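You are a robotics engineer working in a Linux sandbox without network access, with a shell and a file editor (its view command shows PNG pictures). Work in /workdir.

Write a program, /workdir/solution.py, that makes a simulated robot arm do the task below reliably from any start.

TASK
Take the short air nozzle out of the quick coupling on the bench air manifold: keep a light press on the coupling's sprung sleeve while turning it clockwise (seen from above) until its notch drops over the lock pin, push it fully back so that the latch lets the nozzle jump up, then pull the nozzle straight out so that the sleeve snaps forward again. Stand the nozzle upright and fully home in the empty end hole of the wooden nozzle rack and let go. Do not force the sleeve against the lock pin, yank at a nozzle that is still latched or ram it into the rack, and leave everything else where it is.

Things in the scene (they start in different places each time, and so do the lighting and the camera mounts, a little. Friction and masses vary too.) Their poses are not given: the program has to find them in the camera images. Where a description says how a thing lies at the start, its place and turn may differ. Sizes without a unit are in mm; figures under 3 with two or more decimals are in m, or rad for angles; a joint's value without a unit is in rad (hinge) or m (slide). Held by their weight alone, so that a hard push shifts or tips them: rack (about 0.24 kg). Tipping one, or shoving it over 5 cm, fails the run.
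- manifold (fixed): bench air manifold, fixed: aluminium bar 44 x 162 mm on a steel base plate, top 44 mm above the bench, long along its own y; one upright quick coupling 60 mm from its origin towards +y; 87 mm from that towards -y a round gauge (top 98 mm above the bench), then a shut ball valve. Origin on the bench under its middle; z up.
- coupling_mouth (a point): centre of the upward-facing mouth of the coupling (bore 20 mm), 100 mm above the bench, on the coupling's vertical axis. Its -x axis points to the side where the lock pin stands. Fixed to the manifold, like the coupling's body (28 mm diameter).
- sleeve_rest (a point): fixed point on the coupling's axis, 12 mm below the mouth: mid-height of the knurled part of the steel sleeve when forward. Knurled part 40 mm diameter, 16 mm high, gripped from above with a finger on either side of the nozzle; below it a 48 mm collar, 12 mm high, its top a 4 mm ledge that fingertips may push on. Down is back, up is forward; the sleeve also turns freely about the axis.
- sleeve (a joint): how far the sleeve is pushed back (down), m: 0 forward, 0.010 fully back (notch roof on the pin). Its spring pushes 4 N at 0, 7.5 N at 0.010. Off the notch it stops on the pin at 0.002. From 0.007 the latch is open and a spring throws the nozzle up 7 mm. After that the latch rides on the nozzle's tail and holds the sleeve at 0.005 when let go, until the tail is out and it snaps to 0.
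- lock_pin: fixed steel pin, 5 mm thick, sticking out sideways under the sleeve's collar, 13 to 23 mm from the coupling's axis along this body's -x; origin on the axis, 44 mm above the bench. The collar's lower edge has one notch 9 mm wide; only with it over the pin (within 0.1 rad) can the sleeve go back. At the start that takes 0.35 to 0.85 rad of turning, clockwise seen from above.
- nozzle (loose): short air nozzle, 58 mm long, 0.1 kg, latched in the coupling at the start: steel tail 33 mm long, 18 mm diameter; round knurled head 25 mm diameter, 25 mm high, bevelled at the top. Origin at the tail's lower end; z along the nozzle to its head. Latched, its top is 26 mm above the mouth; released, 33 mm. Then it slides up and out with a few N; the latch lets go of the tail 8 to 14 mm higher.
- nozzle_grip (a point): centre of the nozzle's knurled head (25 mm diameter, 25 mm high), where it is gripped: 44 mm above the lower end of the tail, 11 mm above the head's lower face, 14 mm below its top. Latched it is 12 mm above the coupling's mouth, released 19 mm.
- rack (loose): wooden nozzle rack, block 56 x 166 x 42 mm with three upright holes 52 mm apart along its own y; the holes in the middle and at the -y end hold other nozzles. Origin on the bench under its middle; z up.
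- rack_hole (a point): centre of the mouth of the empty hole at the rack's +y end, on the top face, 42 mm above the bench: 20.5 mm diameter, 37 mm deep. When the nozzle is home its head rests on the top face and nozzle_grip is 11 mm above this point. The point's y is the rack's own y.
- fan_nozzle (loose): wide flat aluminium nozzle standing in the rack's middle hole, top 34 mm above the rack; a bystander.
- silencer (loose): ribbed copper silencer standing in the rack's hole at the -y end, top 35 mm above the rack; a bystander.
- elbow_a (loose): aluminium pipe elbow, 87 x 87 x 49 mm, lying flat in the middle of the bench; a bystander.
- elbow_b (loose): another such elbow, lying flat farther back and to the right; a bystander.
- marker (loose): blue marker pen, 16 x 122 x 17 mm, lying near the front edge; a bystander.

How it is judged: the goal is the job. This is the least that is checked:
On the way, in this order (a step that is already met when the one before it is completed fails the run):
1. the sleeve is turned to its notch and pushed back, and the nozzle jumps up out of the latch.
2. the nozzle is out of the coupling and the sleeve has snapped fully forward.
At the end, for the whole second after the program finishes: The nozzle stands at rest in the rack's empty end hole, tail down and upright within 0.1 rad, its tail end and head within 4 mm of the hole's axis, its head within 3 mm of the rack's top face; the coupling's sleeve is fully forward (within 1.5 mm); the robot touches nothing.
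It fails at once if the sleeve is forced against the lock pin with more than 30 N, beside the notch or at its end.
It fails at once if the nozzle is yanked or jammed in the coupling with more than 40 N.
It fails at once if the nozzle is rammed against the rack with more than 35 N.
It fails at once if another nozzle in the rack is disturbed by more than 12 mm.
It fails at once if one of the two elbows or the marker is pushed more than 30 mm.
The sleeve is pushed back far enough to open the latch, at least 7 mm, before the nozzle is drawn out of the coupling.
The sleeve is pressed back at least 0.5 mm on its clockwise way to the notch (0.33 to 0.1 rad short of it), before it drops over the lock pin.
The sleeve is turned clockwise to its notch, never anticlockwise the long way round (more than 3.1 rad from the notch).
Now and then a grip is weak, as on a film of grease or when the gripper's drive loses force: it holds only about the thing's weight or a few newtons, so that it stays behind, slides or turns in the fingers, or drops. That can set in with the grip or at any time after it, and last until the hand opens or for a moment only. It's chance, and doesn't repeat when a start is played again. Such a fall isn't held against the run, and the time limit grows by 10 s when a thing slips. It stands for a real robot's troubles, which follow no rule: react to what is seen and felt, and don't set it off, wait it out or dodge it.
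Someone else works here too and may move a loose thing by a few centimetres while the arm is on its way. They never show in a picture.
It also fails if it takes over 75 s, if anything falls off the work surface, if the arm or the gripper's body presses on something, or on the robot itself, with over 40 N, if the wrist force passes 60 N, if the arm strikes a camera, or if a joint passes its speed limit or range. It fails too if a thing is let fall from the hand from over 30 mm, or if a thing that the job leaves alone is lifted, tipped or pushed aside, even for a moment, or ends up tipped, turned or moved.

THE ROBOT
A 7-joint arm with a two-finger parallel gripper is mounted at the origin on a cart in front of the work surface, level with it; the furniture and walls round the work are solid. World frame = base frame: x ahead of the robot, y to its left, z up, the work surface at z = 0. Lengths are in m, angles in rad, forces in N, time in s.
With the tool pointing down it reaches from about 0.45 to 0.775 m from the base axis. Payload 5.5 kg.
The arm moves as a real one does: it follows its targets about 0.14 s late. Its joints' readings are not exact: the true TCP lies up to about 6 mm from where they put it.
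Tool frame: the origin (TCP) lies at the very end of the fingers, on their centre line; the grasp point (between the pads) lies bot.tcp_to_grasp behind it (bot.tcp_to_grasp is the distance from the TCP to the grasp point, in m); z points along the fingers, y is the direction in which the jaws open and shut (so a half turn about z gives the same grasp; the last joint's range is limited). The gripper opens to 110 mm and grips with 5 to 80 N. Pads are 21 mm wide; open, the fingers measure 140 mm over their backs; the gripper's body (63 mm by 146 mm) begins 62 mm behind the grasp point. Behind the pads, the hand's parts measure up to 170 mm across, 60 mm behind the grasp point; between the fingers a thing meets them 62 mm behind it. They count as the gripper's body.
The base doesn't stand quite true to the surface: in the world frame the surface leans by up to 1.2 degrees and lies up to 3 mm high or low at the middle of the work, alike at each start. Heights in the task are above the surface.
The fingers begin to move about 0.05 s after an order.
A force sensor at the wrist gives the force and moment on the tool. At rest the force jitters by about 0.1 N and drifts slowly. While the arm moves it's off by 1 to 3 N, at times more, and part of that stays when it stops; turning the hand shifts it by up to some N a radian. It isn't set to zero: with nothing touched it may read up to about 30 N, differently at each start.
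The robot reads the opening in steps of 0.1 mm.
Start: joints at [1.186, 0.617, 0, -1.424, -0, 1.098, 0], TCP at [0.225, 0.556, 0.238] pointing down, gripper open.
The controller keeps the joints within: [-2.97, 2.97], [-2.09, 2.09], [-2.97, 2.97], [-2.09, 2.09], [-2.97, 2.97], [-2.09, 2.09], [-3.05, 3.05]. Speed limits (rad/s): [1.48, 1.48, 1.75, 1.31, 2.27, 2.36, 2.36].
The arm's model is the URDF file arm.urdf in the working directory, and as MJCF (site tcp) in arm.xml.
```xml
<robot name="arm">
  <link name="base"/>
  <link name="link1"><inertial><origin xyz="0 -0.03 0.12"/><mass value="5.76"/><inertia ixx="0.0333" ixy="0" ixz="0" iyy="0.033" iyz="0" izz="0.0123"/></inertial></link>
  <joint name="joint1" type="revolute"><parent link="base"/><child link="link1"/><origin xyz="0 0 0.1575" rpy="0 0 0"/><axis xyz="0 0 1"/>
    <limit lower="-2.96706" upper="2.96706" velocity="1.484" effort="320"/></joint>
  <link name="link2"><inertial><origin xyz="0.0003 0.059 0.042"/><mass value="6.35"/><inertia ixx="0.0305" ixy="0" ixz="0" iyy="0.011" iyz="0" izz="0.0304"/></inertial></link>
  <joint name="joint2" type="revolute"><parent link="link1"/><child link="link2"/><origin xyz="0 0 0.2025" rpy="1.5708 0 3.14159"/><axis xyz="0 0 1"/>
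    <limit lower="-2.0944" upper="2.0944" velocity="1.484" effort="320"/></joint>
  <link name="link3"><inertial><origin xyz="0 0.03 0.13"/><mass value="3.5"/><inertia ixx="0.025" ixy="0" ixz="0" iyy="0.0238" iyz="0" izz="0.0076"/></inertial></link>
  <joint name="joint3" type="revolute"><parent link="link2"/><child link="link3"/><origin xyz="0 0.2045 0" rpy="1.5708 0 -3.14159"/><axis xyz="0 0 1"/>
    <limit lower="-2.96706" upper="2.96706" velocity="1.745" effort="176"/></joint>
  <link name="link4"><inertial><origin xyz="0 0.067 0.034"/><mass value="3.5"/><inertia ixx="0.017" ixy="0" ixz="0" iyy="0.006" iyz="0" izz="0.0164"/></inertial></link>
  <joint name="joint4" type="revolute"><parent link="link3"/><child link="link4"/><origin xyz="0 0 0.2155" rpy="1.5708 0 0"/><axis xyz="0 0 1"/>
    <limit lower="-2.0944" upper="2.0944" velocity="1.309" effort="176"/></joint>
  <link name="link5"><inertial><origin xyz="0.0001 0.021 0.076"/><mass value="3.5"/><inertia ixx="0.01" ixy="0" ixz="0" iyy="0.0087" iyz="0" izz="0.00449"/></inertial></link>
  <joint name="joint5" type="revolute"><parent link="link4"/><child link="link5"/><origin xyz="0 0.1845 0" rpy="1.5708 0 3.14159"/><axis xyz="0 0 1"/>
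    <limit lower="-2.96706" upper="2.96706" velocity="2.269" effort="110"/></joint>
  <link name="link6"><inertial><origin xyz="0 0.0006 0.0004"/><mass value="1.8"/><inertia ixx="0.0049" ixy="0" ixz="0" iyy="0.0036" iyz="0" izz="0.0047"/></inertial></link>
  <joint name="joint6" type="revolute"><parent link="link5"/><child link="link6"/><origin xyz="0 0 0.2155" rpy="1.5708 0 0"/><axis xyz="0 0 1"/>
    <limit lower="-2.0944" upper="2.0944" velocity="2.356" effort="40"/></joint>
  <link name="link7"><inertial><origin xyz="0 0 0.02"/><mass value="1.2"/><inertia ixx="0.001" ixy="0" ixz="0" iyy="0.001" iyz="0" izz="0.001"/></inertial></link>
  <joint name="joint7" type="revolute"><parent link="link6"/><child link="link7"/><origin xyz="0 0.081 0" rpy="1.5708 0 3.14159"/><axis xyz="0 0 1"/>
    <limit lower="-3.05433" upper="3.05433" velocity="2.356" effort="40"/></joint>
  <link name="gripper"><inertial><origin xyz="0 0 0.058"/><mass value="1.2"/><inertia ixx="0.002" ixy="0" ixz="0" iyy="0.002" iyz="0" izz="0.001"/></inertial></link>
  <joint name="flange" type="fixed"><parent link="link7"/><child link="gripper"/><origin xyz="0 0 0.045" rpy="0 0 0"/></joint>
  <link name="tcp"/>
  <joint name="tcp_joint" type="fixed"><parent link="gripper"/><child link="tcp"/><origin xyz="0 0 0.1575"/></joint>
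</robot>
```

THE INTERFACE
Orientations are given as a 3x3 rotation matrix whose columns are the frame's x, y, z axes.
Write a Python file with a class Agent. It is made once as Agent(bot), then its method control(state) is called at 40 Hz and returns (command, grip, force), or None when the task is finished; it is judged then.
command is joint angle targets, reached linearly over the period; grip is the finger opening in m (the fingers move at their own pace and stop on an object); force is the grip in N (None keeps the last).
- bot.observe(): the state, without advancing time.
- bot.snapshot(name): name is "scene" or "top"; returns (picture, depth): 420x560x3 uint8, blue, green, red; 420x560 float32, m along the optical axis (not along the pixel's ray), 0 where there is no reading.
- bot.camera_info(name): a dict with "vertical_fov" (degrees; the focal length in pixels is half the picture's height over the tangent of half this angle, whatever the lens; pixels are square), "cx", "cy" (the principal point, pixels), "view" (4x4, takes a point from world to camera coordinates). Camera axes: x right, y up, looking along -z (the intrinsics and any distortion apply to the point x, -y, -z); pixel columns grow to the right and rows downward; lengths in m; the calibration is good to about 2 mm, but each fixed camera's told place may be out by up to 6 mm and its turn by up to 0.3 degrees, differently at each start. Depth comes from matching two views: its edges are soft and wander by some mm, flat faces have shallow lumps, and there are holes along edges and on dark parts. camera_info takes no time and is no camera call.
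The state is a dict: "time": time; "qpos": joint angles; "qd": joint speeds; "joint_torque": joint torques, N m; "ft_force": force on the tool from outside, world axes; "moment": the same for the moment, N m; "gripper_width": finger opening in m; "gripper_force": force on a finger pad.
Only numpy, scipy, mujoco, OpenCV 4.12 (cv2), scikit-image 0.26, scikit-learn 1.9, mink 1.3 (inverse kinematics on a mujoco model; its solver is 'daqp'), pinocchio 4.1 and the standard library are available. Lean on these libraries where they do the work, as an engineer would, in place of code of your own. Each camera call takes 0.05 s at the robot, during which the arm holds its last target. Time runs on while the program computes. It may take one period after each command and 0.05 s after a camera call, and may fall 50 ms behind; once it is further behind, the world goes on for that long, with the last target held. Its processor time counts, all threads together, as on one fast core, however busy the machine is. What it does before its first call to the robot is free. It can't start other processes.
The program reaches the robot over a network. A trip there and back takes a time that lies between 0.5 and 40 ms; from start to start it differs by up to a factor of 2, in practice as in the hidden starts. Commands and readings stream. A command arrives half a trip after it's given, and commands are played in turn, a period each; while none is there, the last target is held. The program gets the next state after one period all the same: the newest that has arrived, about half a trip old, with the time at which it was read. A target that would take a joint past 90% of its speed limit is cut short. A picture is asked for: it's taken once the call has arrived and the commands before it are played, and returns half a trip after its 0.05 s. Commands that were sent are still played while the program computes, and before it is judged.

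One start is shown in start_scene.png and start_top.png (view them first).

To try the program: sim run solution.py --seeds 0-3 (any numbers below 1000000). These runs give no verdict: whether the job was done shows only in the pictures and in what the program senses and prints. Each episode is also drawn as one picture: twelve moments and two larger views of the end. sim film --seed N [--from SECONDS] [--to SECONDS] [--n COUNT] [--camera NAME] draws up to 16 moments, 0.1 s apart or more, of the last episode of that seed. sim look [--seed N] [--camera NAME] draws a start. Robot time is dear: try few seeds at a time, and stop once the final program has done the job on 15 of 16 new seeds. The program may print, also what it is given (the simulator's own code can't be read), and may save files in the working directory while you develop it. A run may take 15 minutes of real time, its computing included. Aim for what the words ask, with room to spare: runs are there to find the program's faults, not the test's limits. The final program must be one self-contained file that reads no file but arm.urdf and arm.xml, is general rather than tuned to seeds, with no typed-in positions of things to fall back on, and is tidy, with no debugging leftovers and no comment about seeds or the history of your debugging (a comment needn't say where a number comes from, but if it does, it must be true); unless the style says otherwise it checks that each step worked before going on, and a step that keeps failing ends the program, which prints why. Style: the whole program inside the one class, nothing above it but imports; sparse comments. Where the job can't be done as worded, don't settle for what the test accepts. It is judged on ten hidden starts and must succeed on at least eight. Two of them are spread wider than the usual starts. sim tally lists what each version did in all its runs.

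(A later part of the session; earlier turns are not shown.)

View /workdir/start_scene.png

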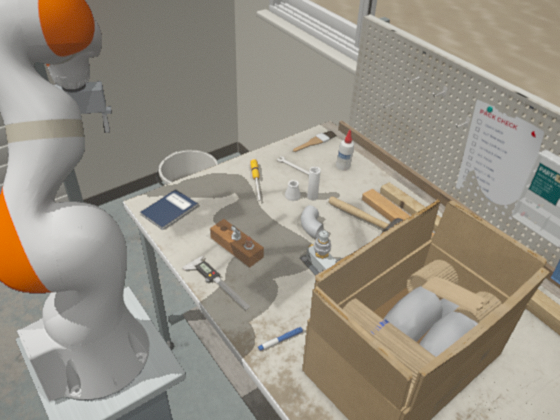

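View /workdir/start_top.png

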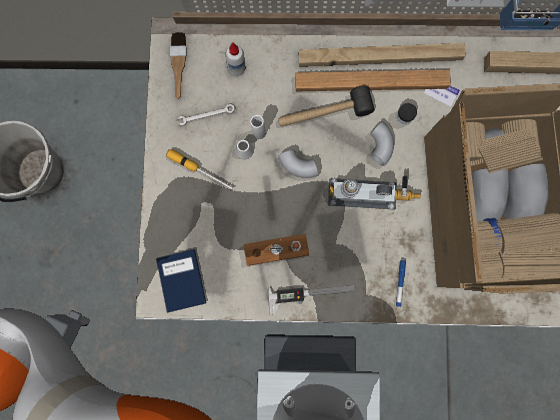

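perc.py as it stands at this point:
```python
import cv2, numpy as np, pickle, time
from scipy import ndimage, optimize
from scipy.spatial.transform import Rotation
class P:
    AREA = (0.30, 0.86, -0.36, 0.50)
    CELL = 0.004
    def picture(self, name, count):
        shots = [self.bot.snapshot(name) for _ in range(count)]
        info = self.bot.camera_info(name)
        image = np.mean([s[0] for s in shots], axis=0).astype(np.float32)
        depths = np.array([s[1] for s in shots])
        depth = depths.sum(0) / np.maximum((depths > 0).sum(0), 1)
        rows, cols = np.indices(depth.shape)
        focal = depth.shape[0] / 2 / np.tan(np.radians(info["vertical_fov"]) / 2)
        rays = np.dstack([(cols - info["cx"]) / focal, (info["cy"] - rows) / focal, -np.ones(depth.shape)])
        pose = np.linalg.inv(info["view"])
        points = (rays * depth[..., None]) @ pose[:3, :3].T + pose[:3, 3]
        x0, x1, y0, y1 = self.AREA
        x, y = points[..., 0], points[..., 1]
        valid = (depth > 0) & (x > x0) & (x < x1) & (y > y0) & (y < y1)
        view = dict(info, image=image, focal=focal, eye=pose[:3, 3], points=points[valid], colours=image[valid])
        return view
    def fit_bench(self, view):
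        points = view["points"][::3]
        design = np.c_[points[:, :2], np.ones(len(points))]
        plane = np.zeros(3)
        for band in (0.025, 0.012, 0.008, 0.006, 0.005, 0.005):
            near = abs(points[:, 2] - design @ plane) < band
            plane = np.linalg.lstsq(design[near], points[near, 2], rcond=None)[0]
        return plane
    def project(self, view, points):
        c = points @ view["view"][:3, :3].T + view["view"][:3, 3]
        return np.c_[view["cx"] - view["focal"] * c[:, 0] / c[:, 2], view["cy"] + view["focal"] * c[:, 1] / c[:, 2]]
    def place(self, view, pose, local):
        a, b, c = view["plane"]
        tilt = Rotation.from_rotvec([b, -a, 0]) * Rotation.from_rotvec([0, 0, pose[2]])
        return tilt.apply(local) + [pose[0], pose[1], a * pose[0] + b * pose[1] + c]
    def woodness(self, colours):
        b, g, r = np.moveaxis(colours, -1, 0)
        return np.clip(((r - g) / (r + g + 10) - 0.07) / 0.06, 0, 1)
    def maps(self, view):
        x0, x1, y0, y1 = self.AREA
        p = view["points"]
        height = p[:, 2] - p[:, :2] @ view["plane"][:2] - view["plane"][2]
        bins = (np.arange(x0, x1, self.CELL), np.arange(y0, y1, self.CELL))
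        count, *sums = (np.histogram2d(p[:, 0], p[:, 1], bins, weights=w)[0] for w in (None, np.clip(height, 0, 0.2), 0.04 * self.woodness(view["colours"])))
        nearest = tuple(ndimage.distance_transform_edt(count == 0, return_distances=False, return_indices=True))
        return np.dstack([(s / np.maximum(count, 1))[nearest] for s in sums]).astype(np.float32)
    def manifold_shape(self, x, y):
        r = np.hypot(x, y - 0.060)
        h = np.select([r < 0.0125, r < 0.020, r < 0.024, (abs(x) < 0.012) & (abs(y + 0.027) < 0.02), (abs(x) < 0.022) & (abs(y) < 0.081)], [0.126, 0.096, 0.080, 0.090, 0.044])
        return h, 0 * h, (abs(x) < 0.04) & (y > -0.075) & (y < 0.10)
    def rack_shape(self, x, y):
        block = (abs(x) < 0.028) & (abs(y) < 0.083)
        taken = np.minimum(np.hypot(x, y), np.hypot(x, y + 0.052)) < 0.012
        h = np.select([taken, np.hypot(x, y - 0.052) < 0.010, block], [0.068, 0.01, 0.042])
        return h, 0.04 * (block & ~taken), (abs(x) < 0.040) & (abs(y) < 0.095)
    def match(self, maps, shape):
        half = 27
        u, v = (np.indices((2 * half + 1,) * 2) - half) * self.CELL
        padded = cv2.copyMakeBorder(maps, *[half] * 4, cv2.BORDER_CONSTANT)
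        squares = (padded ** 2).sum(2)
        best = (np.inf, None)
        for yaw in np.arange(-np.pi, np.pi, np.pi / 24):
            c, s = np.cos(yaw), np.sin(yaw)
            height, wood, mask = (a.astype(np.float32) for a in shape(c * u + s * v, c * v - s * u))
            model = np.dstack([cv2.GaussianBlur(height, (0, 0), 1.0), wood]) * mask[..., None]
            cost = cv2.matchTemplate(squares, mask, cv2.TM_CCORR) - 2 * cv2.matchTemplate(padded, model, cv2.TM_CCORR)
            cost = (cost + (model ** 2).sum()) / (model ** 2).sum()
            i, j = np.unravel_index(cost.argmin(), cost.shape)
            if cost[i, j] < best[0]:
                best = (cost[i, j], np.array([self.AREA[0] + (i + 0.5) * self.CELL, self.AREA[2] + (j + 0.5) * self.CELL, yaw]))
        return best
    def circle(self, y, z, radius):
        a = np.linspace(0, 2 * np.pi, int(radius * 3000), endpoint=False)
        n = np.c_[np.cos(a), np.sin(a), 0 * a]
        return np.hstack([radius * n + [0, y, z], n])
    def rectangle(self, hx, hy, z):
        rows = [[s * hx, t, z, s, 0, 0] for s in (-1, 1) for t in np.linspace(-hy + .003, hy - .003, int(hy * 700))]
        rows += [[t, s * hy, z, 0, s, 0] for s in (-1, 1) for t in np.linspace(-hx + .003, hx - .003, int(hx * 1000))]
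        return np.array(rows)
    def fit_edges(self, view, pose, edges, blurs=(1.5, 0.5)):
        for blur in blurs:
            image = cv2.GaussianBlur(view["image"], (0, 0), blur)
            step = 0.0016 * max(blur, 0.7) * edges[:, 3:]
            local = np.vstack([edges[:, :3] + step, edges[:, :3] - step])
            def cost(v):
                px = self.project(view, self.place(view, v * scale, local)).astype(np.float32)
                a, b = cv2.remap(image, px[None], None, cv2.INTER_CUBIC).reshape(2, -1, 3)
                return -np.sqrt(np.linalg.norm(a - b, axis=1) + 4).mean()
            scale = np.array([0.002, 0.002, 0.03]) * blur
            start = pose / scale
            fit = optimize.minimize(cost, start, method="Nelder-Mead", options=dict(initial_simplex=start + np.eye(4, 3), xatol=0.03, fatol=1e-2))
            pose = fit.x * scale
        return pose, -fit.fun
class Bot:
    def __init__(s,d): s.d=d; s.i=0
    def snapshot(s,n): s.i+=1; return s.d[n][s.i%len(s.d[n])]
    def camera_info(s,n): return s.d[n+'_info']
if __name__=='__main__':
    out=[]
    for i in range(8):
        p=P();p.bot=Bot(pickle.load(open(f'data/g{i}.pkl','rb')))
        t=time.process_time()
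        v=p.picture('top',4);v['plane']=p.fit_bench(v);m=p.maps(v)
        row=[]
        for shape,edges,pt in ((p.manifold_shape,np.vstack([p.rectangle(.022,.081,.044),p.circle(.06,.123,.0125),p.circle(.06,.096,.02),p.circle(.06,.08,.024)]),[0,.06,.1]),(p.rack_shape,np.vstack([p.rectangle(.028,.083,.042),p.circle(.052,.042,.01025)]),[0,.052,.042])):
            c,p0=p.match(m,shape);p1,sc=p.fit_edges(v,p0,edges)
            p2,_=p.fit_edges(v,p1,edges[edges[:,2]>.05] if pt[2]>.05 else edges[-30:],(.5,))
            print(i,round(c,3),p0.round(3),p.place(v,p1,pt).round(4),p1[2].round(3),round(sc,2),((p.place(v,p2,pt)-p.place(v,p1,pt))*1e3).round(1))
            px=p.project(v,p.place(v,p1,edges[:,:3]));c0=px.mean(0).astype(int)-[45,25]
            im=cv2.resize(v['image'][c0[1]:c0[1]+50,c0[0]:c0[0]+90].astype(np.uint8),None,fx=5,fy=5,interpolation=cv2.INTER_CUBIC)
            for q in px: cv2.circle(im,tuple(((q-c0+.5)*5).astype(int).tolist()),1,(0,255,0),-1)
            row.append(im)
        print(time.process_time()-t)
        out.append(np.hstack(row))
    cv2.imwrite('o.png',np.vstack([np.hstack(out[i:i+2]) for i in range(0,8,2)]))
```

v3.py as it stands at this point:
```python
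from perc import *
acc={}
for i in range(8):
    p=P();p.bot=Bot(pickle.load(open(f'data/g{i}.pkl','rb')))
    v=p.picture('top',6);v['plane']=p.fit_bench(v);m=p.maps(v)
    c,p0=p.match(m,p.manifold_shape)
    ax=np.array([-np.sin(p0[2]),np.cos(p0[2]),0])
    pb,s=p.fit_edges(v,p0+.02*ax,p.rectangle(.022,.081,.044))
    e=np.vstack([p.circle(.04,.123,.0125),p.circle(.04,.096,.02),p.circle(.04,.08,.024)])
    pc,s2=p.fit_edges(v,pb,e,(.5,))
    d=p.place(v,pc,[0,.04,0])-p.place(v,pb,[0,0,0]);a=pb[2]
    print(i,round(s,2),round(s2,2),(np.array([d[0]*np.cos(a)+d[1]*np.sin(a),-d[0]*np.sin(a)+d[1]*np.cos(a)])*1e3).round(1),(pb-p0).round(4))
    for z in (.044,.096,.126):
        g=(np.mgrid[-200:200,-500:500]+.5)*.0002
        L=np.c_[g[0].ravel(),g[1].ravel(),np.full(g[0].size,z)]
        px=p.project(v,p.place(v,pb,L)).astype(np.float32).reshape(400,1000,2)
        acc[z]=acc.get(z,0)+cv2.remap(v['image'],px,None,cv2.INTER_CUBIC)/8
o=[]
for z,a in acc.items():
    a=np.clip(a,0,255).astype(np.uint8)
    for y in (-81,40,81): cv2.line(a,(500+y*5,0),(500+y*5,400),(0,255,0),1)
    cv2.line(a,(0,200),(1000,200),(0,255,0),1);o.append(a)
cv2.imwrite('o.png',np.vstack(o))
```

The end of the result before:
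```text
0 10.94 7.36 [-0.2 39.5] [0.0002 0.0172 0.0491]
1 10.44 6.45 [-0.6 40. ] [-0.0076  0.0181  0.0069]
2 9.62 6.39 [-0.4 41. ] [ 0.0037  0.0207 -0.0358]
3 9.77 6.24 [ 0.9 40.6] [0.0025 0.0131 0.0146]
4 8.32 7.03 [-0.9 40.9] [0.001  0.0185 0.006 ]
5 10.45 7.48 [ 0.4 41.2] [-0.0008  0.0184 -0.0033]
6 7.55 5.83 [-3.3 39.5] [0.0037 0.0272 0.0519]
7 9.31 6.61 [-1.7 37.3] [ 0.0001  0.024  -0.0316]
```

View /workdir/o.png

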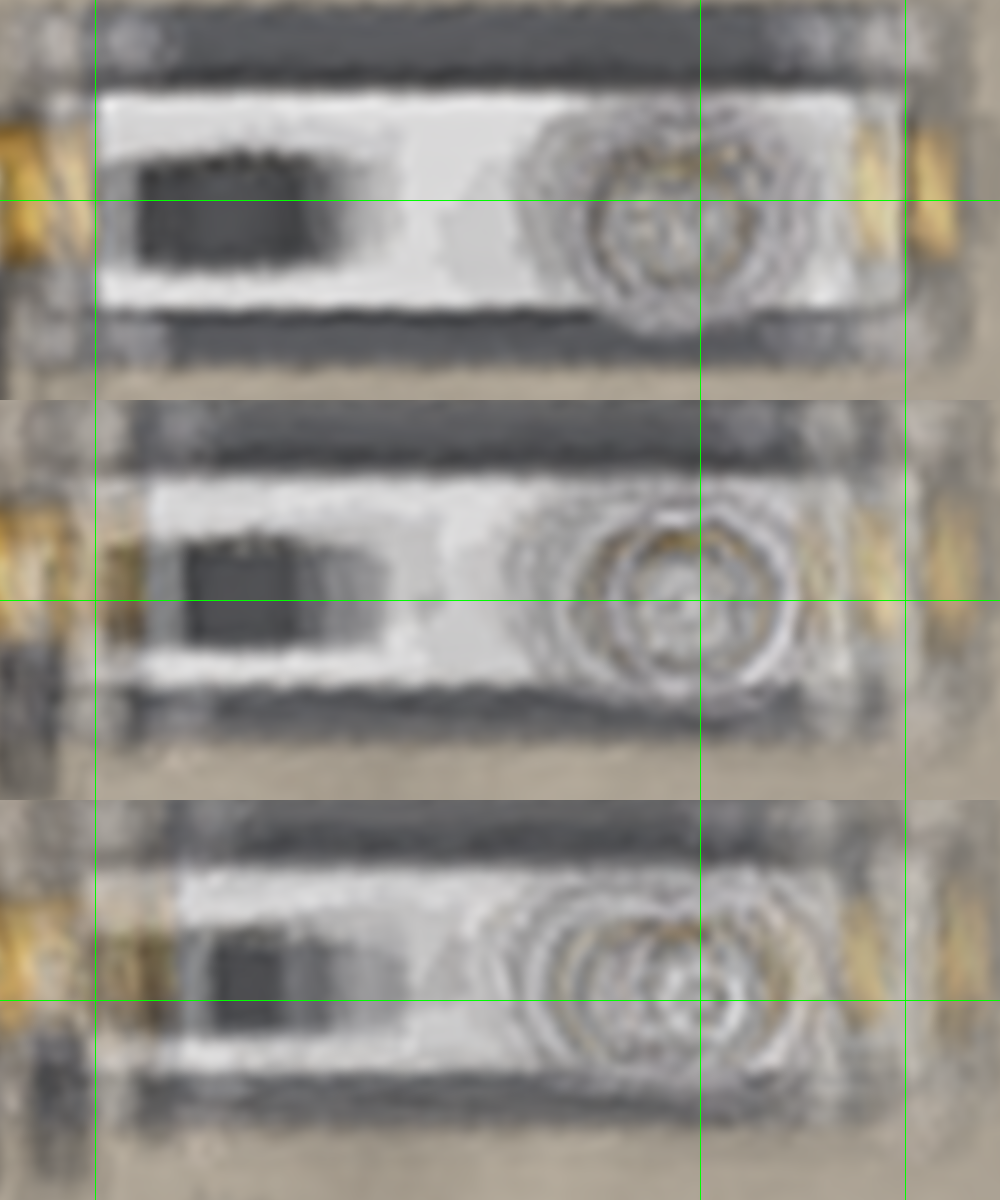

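```bash
cd /workdir; python - <<'E'
s=open('perc.py').read()
a=s.index("    def fit_edges");b=s.index("class Bot")
s=s[:a]+'''    def fit_edges(self, view, pose, edges):
        image = cv2.GaussianBlur(view["image"], (0, 0), 0.6)
        local = np.vstack([edges[:, :3] + s * 0.0014 * edges[:, 3:] for s in (1, -1)])
        def contrast(px):
            a, b = np.split(cv2.remap(image, px.astype(np.float32), None, cv2.INTER_CUBIC), 2, axis=1)
            return np.sqrt(np.linalg.norm(a - b, axis=2) + 4).mean(1)
        for step, reach in ((0.0015, 5), (0.0005, 2), (0.0002, 2)):
            steps = np.diag([step, step, 12 * step])
            base = self.project(view, self.place(view, pose, local))
            slopes = np.array([self.project(view, self.place(view, pose + d, local)) - base for d in steps])
            grid = np.indices((2 * reach + 1,) * 3).reshape(3, -1).T - reach
            scores = contrast(base + np.tensordot(grid, slopes, 1))
            pose = pose + grid[scores.argmax()] @ steps
        return pose, scores.max()
'''+s[b:]
s=s.replace("y - 0.060","y - 0.040").replace("y + 0.027","y + 0.047").replace("(y > -0.075) & (y < 0.10)","(y > -0.08) & (y < 0.085)").replace("circle(.06,","circle(.04,").replace("[0,.06,.1]","[0,.04,.1]").replace(",(.5,))",")")
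open('perc.py','w').write(s)
s=open('v3.py').read().replace("p0+.02*ax","p0").replace(",(.5,))",")")
open('v3.py','w').write(s)
E
python v3.py; cp o.png o2.png; python perc.py
```

View /workdir/o2.png

```text
0 11.28 7.42 [-3.4 42.5] [ 0.0002 -0.0027  0.048 ]
1 10.65 6.56 [-1.  35.5] [-0.0037 -0.002   0.0084]
2 11.08 7.14 [-2.6 32.9] [-0.0028 -0.0033 -0.0324]
3 9.93 6.34 [-2.5 43.4] [-0.0017 -0.003   0.012 ]
4 10.55 7.64 [-0.4 41.4] [-0.0057 -0.0077  0.006 ]
5 10.63 7.27 [ 0.6 41.3] [-0.0008  0.0023 -0.0024]
6 9.37 6.53 [ 0.  41.6] [-0.0015 -0.0027  0.0516]
7 10.37 7.21 [ 0.3 39.3] [-0.0017 -0.0025 -0.0324]
0 0.055 [ 0.438 -0.038 -0.   ] [4.371e-01 2.000e-04 1.024e-01] 0.05 9.12 [-3.3  3.  -0. ]
0 0.113 [ 0.53   0.222 -0.262] [0.5407 0.2734 0.0395] -0.22 7.03 [ 0.3 -0.5  0. ]
0.943208972
1 0.039 [ 0.566 -0.058  0.262] [ 0.5523 -0.0211  0.094 ] 0.271 8.45 [ 0.1 -4.2  0. ]
1 0.113 [ 0.514  0.19  -0.   ] [0.518  0.2402 0.0348] -0.054 7.49 [-1.1  0.1  0. ]
1.079894706
2 0.042 [ 0.51   0.086 -0.262] [0.5201 0.1218 0.0978] -0.301 8.8 [-5.2 -6.2  0.1]
2 0.095 [ 0.554 -0.138  0.131] [ 0.5482 -0.0871  0.0415] 0.133 7.65 [ 0.1  0.1 -0. ]
1.120923575
3 0.055 [ 0.514  0.198 -0.262] [0.5234 0.2349 0.0985] -0.258 7.94 [-0.8  4.4 -0. ]
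3 0.113 [ 0.614 -0.102 -0.262] [ 0.6262 -0.0485  0.0427] -0.268 8.15 [-0.3 -0.2  0. ]
1.0612578350000001
4 0.046 [ 0.586  0.294 -0.262] [0.5918 0.3268 0.0884] -0.258 8.91 [-0.4  0.5 -0. ]
4 0.108 [ 0.466 -0.01  -0.262] [0.4788 0.0415 0.0343] -0.204 7.13 [ 0.4 -1.2  0. ]
1.1402718360000001
5 0.054 [ 0.534 -0.106 -0.131] [ 0.5393 -0.0669  0.0963] -0.137 8.84 [ 0.5  0.7 -0. ]
5 0.078 [ 0.474  0.13  -0.262] [0.4863 0.1801 0.0362] -0.282 7.6 [ 1.9 -0.9 -0. ]
1.1559312019999997
6 0.035 [ 0.478  0.154 -0.131] [0.4807 0.1928 0.0967] -0.083 7.81 [-0.   1.2 -0. ]
6 0.105 [ 0.55  -0.098 -0.131] [ 0.5553 -0.0461  0.0409] -0.101 7.45 [ 0.9  0.2 -0. ]
1.0829316029999996
7 0.052 [ 0.518  0.01  -0.131] [0.5193 0.0477 0.0963] -0.167 8.67 [-0.1 -0.5  0. ]
7 0.112 [0.458 0.218 0.262] [0.4471 0.2689 0.0361] 0.196 6.73 [ 0.2  1.9 -0. ]
1.1097824759999995
```

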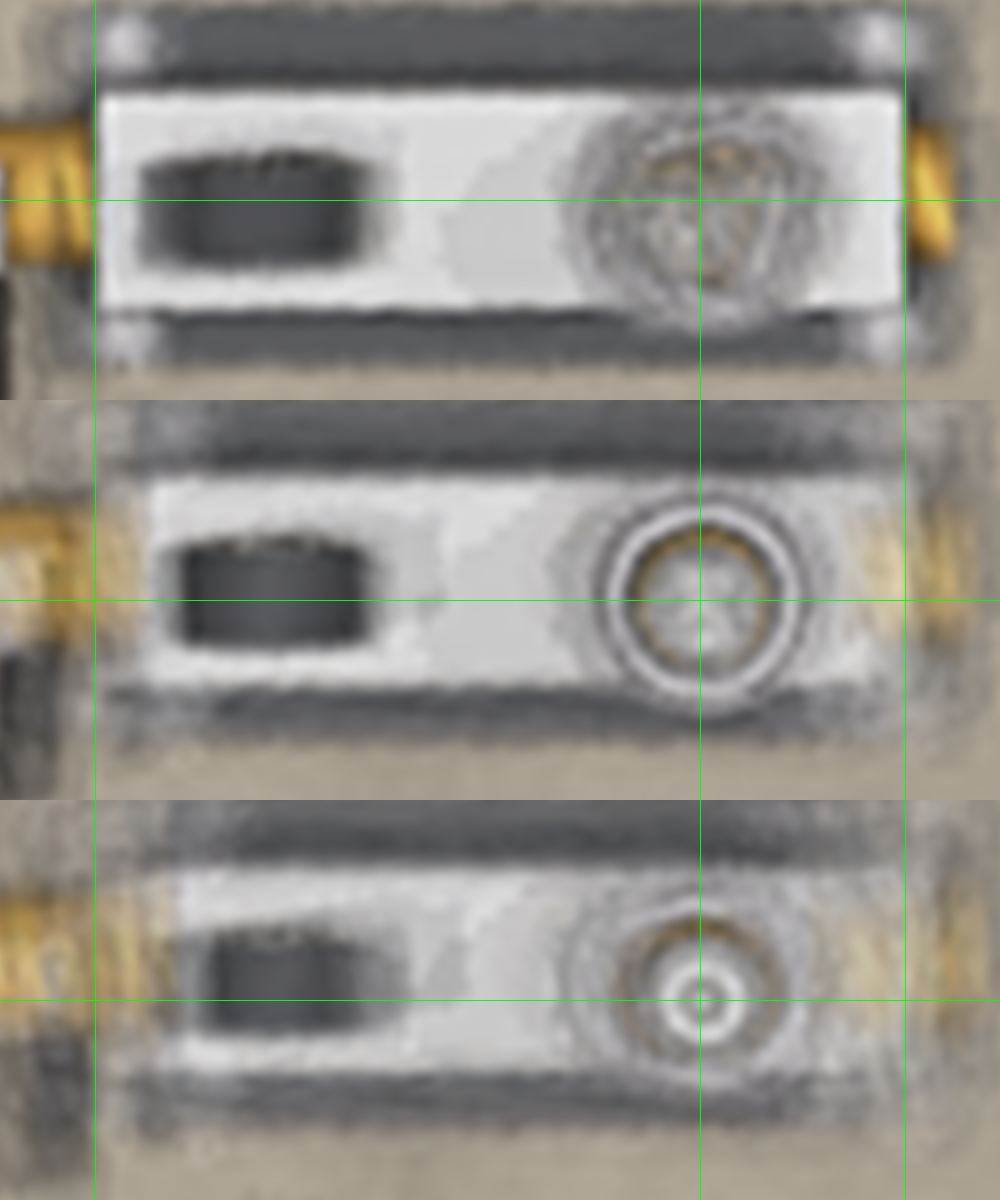

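```bash
cd /workdir; cat > base.py <<'E'
import cv2
import mink
import mujoco
import numpy as np
from scipy import ndimage
from scipy.spatial.transform import Rotation


class Agent:
    DT = 0.025
    UP = np.array([0.0, 0.0, 1.0])

    def __init__(self, bot):
        self.bot = bot
        self.model = mujoco.MjModel.from_xml_path("arm.xml")
        self.goal = mink.Configuration(self.model)
        self.actual = mink.Configuration(self.model)
        self.tool_task = mink.FrameTask("tcp", "site", 1.0, 0.3)
        self.elbow_task = mink.PostureTask(self.model, [0, 0, 0.05, 0, 0, 0, 0])
        self.elbow_task.set_target(np.zeros(7))
        self.limits = [mink.ConfigurationLimit(self.model, min_distance_from_limits=0.02)]
        self.grip, self.squeeze = 0.11, 10.0
        self.bench = Rotation.identity()
        self.zero = np.zeros(6)
        self.program = self.run()

    def control(self, state):
        self.state = state
        return next(self.program, None)

    def sense(self):
        self.actual.update(self.state["qpos"])
        tool = self.actual.get_transform_frame_to_world("tcp", "site")
        back = self.bench.as_matrix().T
        self.tcp = back @ tool.translation()
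        self.raw = np.r_[back @ self.state["ft_force"], back @ self.state["moment"]]
        self.load = self.raw - self.zero
        self.width = self.state["gripper_width"]
        return back @ tool.rotation().as_matrix()

    def tick(self):
        turn = self.bench * Rotation.from_euler("xz", [np.pi, self.yaw])
        target = mink.SE3.from_rotation_and_translation(mink.SO3.from_matrix(turn.as_matrix()), self.bench.apply(self.pos))
        self.tool_task.set_target(target)
        for _ in range(2):
            self.goal.integrate_inplace(mink.solve_ik(self.goal, [self.tool_task, self.elbow_task], 1.0, "daqp", 1e-6, limits=self.limits), 1.0)
        yield self.goal.q, self.grip, self.squeeze
        self.sense()

    def wait(self, seconds):
        readings = []
        for _ in range(round(seconds / self.DT)):
            yield from self.tick()
            readings.append(self.load)
        return np.mean(readings, axis=0)

    def tare(self, settle=0.25):
        yield from self.wait(settle)
        self.zero = self.zero + (yield from self.wait(0.15))

    def move(self, pos, yaw=None, speed=0.25, until=None):
        start, goal = np.r_[self.pos, self.yaw], np.r_[pos, self.yaw if yaw is None else yaw]
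        length = np.linalg.norm((goal - start)[:3])
        steps = int(max(length / speed, 1.5 * length ** 0.5, abs(goal[3] - start[3]) / 0.9, 0.1) / self.DT) + 1
        for s in np.linspace(0, 1, steps + 1)[1:]:
            now = start + (goal - start) * s ** 3 * (10 - 15 * s + 6 * s * s)
            self.pos, self.yaw = now[:3], now[3]
            yield from self.tick()
            if until and until():
                return True
        return False
E
python - <<'E'
s=open('/workdir/perc.py').read()
body=s[s.index("    AREA"):s.index("class Bot")].replace("y - 0.040","y - 0.041")
open('/workdir/exp1.py','w').write(open('/workdir/base.py').read()+body+'''
    def run(self):
        import pickle,time
        self.log=[];self.ph=0
        ctl=self.sense
        def sense():
            r=ctl();s=self.state
            self.log.append(np.r_[s['time'],self.ph,getattr(self,'pos',np.zeros(3)),getattr(self,'yaw',0),self.tcp,self.load,self.width,s['gripper_force'],self.grip,s['qpos'],s['joint_torque']])
            return r
        self.sense=sense
        v=self.picture('top',2);v['plane']=self.fit_bench(v);m=self.maps(v)
        c,p0=self.match(m,self.manifold_shape);p1,_=self.fit_edges(v,p0,self.rectangle(.022,.081,.044))
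        a,b,_=v['plane'];self.bench=Rotation.from_rotvec([b,-a,0])
        cp=self.bench.inv().apply(self.place(v,p1,[0,.041,0]));print(cp,p1)
        cp[2]=self.bench.inv().apply([.55,.05,0])[2]
        self.goal.update(self.state['qpos']);R=self.sense();print(R)
        self.pos=self.tcp;self.yaw=np.arctan2(R[1,0],R[0,0]);print(self.yaw)
        y0=self.yaw-1.186+np.arctan2(cp[1],cp[0])
        self.grip=.075
        yield from self.move(cp+[0,0,.17],y0)
        self.ph=1
        yield from self.tare()
        yield from self.move(cp+[0,0,.089],speed=.08)
        for k in range(2):
            self.ph+=1
            yield from self.tare()
            self.squeeze=6;self.grip=.03
            yield from self.wait(1.0)
            ax=np.array([np.sin(self.yaw),-np.cos(self.yaw),0])
            for _ in range(60):
                self.pos=self.pos+ax*np.clip(self.load[:3]@ax*.001,-.008,.008)*self.DT
                yield from self.tick()
            self.grip=.07
            yield from self.wait(.4)
            if k==0: yield from self.move(self.pos,self.yaw+np.pi/2)
        print(self.pos-cp)
        self.ph+=1
        self.grip=.042
        yield from self.tare(.5)
        for _ in range(160):
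            self.pos=self.pos-[0,0,.005*self.DT if self.load[2]<2 else .002*self.DT]
            yield from self.tick()
            if self.load[2]>9: break
        yield from self.wait(.5)
        self.ph+=1
        self.grip=.03;self.squeeze=10
        yield from self.wait(.5)
        self.ph+=1
        z=self.pos[2]
        for _ in range(160):
            self.yaw-=.25*self.DT
            self.pos=self.pos+[0,0,np.clip((self.load[2]-11)*.0004,-.004,.004)*self.DT]
            yield from self.tick()
            if self.pos[2]<z-.001 or abs(self.load[5])>.4: break
        self.ph+=1
        for _ in range(160):
            self.pos=self.pos+[0,0,np.clip((self.load[2]-13)*.001,-.004,.004)*self.DT]
            yield from self.tick()
        self.ph+=1
        yield from self.move(self.pos+[0,0,.008],speed=.01)
        self.grip=.07
        yield from self.wait(.5)
        np.save('/workdir/log.npy',np.array(self.log))
''')
E
cat > plot.py <<'E'
import numpy as np,cv2,sys
def plot(L,t0=0,t1=1e9,out='o.png'):
    L=L[(L[:,0]>=t0)&(L[:,0]<=t1)];t=L[:,0];W=1700;H=190
    m=np.median(L[:,6:9],0)
    P=[('xy mm cmd/act',[(L[:,i]-m[(i-2)%4])*1e3 for i in (2,3,6,7)]),('z',[L[:,4]*1e3,L[:,8]*1e3]),('yaw',[L[:,5]]),('Fxy',[L[:,9],L[:,10]]),('Fz, pad',[L[:,11],L[:,16]]),('M',[L[:,12],L[:,13],L[:,14]]),('width',[L[:,15]*1e3])]
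    im=np.full((H*len(P)+20,W,3),255,np.uint8);X=lambda t_:(60+(t_-t[0])/(t[-1]-t[0])*(W-70))
    st=1 if t[-1]-t[0]>6 else .25
    for s in np.arange(np.ceil(t[0]),t[-1],st): cv2.line(im,(int(X(s)),0),(int(X(s)),H*len(P)),(225,)*3);cv2.putText(im,'%g'%s,(int(X(s))-5,H*len(P)+14),0,.4,(0,0,0))
    for i in np.nonzero(np.diff(L[:,1]))[0]: cv2.line(im,(int(X(t[i])),0),(int(X(t[i])),H*len(P)),(200,120,200))
    for k,(n,ys) in enumerate(P):
        lo=min(y.min() for y in ys);hi=max(y.max() for y in ys)+1e-9;Y=lambda y:k*H+H-10-(y-lo)/(hi-lo)*(H-20)
        for g in np.linspace(lo,hi,5): cv2.line(im,(60,int(Y(g))),(W,int(Y(g))),(225,)*3);cv2.putText(im,'%.4g'%g,(0,int(Y(g))+4),0,.4,(0,0,0))
        cv2.putText(im,n,(70,k*H+20),0,.5,(0,0,0))
        for y,c in zip(ys,[(0,0,220),(0,150,0),(220,0,0),(0,170,220)]): cv2.polylines(im,[np.c_[X(t),Y(y)].astype(np.int32)],False,c,1,cv2.LINE_AA)
    cv2.imwrite(out,im)
if __name__=='__main__': plot(np.load(sys.argv[1]),*map(float,sys.argv[2:4]),*sys.argv[4:])
E
sim run exp1.py --seeds 0; python plot.py log.npy 4.5 100; ls pics
```

View /workdir/o.png

```text
seed 0: ran (24.67 s, 0.24 s of it while the program computed)
  peaks (forces smoothed over 0.04 s; joint_speed as a share of its limit): {'wrist_N': 19.93, 'joint_speed': 0.7}
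  printed:
    [0.51908654 0.12193506 0.0024381 ] [ 0.5072      0.0827     -0.29419939]
    [[-0.3753269  -0.92686401  0.00726819]
     [-0.92680392  0.3753879   0.01088223]
     [-0.01281474 -0.0026518  -0.99991437]]
    -1.9555790072422052
    [-0.00314841  0.00131432  0.089     ]
seed 0 drawn, picture: /workdir/pics/film_9_0.png
1 run
film_9_0.png
```

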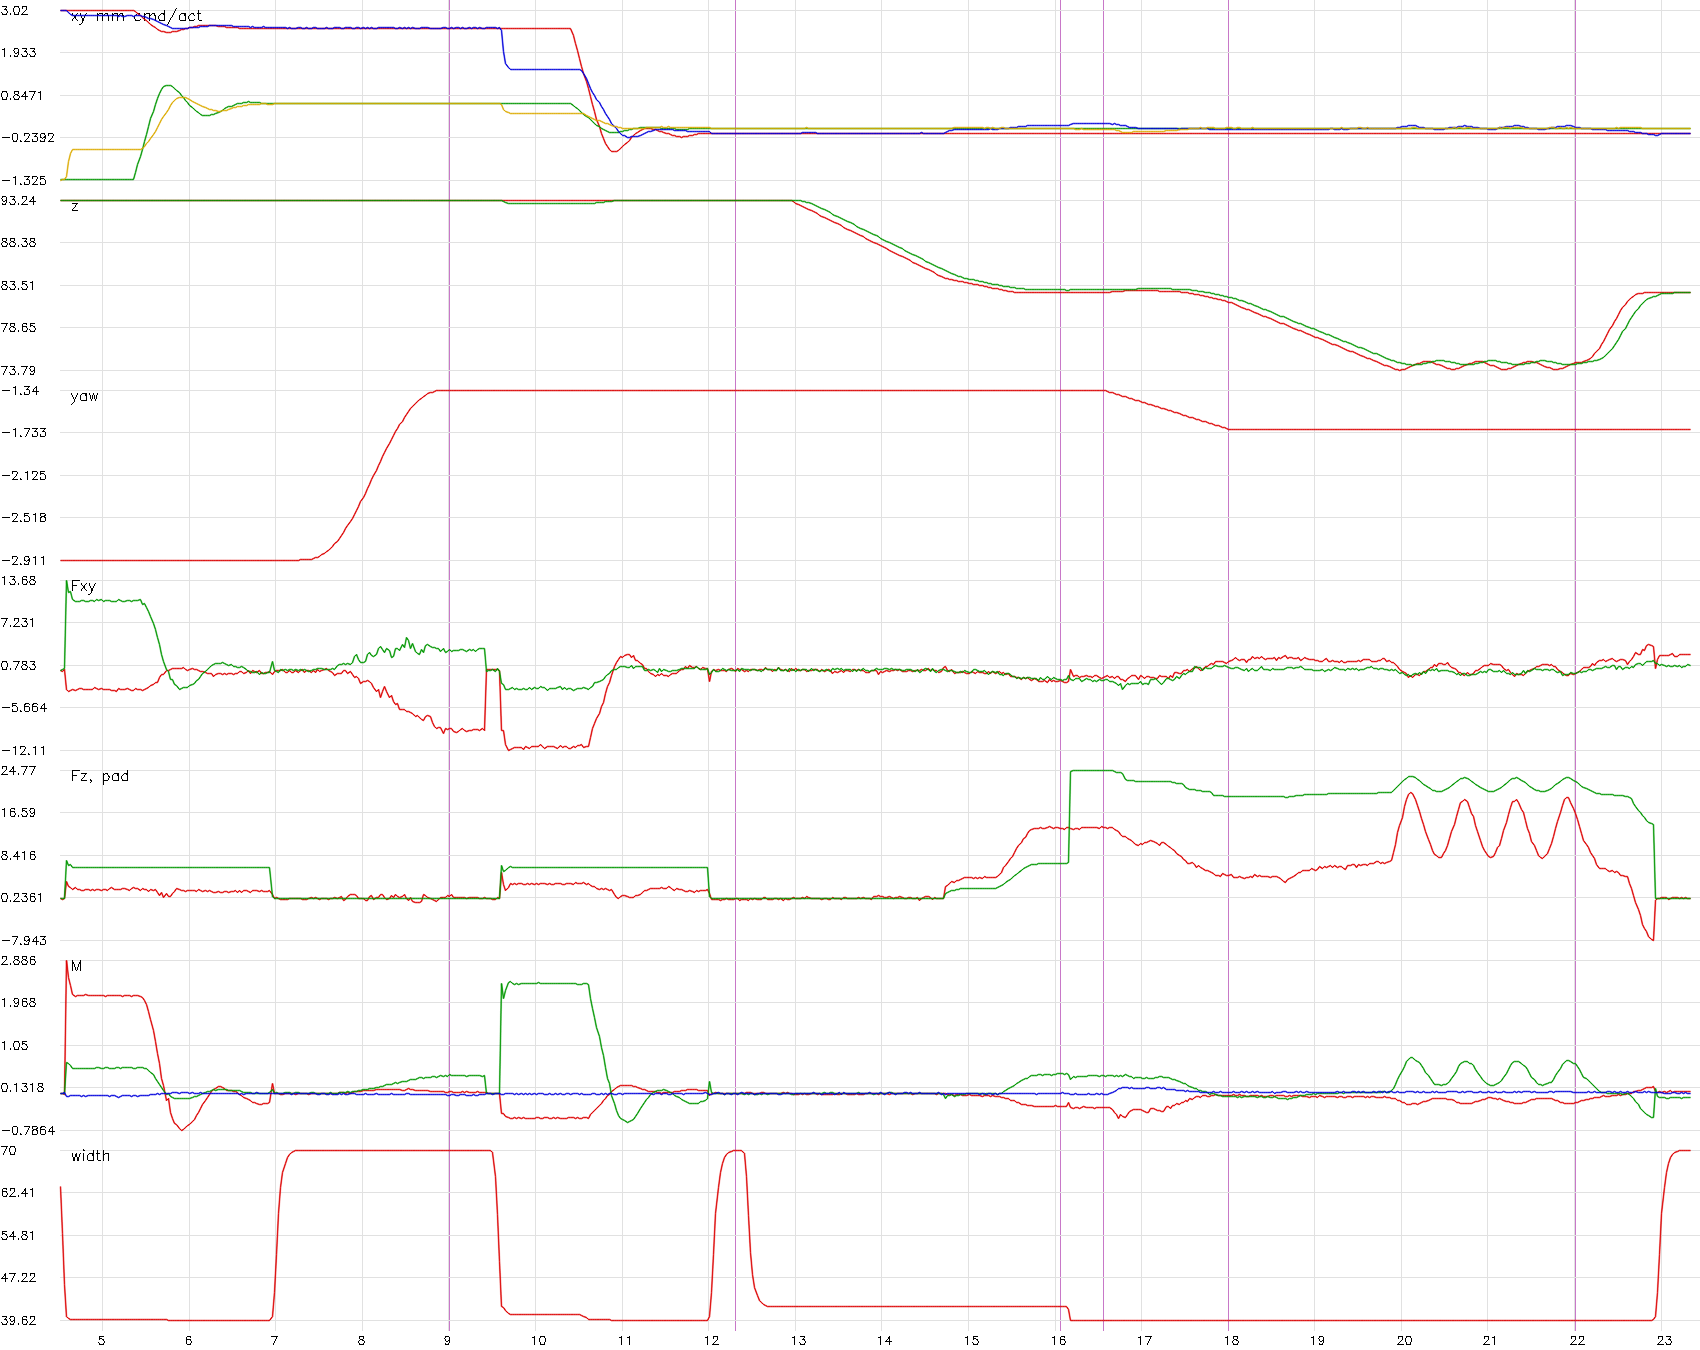

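View /workdir/pics/film_9_0.png

```bash
cd /workdir; python plot.py log.npy 14 23.5; python -c "
import numpy as np
L=np.load('log.npy');m=(L[:,0]>12.6)&(L[:,0]<14.5);print(L[m,9:15].std(0));m=(L[:,0]>4.7)&(L[:,0]<5.3);print(L[m,9:15].std(0),L[m,9:15].mean(0))"
```

View /workdir/o.png

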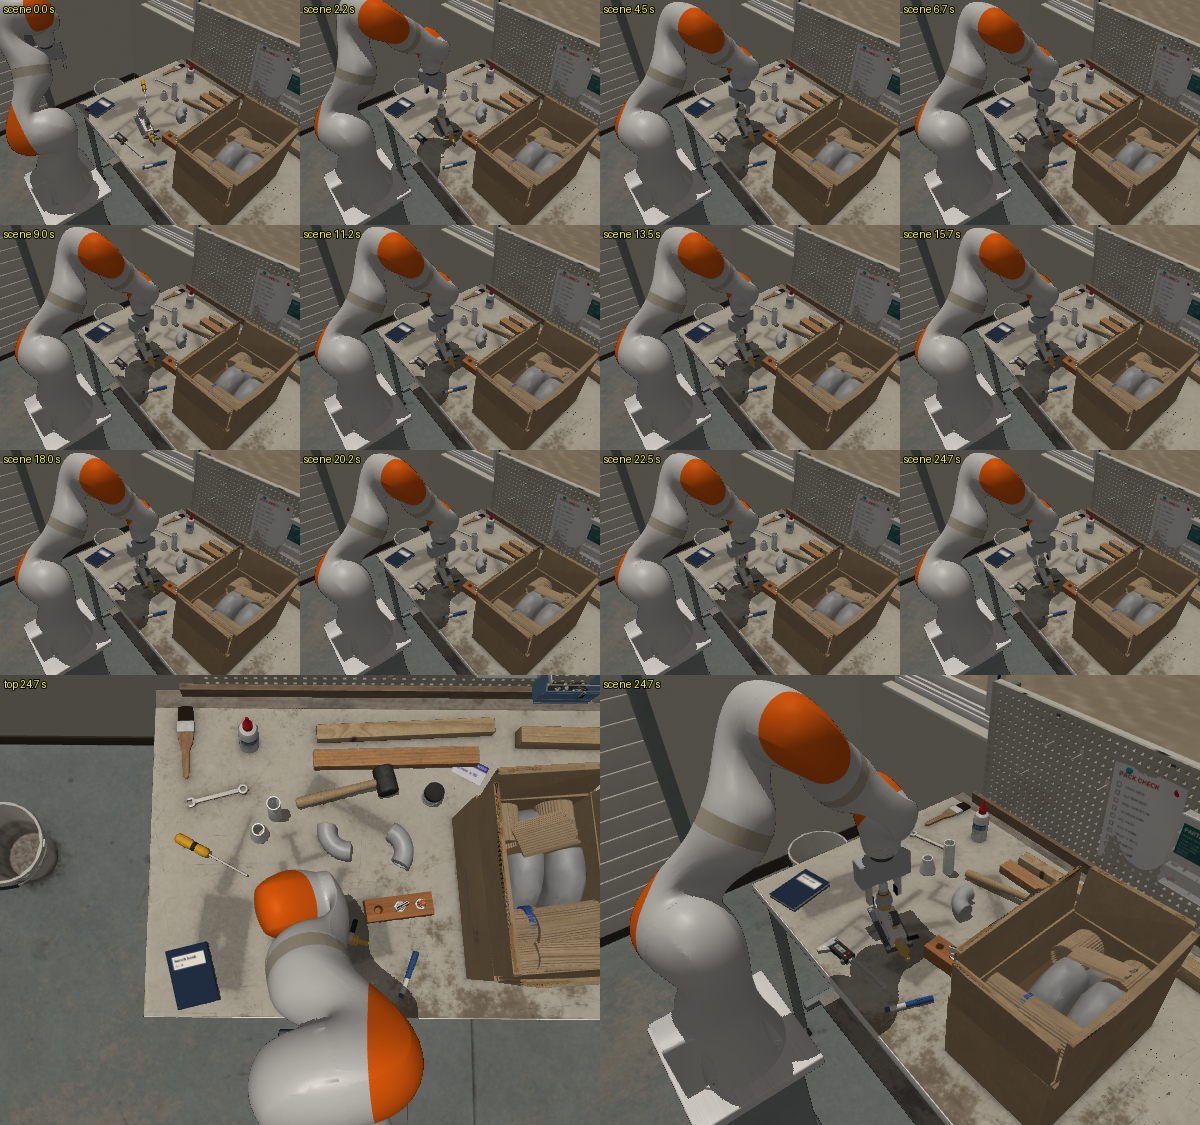

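```text
[0.16602776 0.14334697 0.18224383 0.0096516  0.00750149 0.00822571]
[0.10897308 0.09996859 0.12733025 0.00731005 0.00989081 0.00852423] [-2.90273112 10.51535668  1.76212435  2.11831248  0.55028154 -0.04638886]
```

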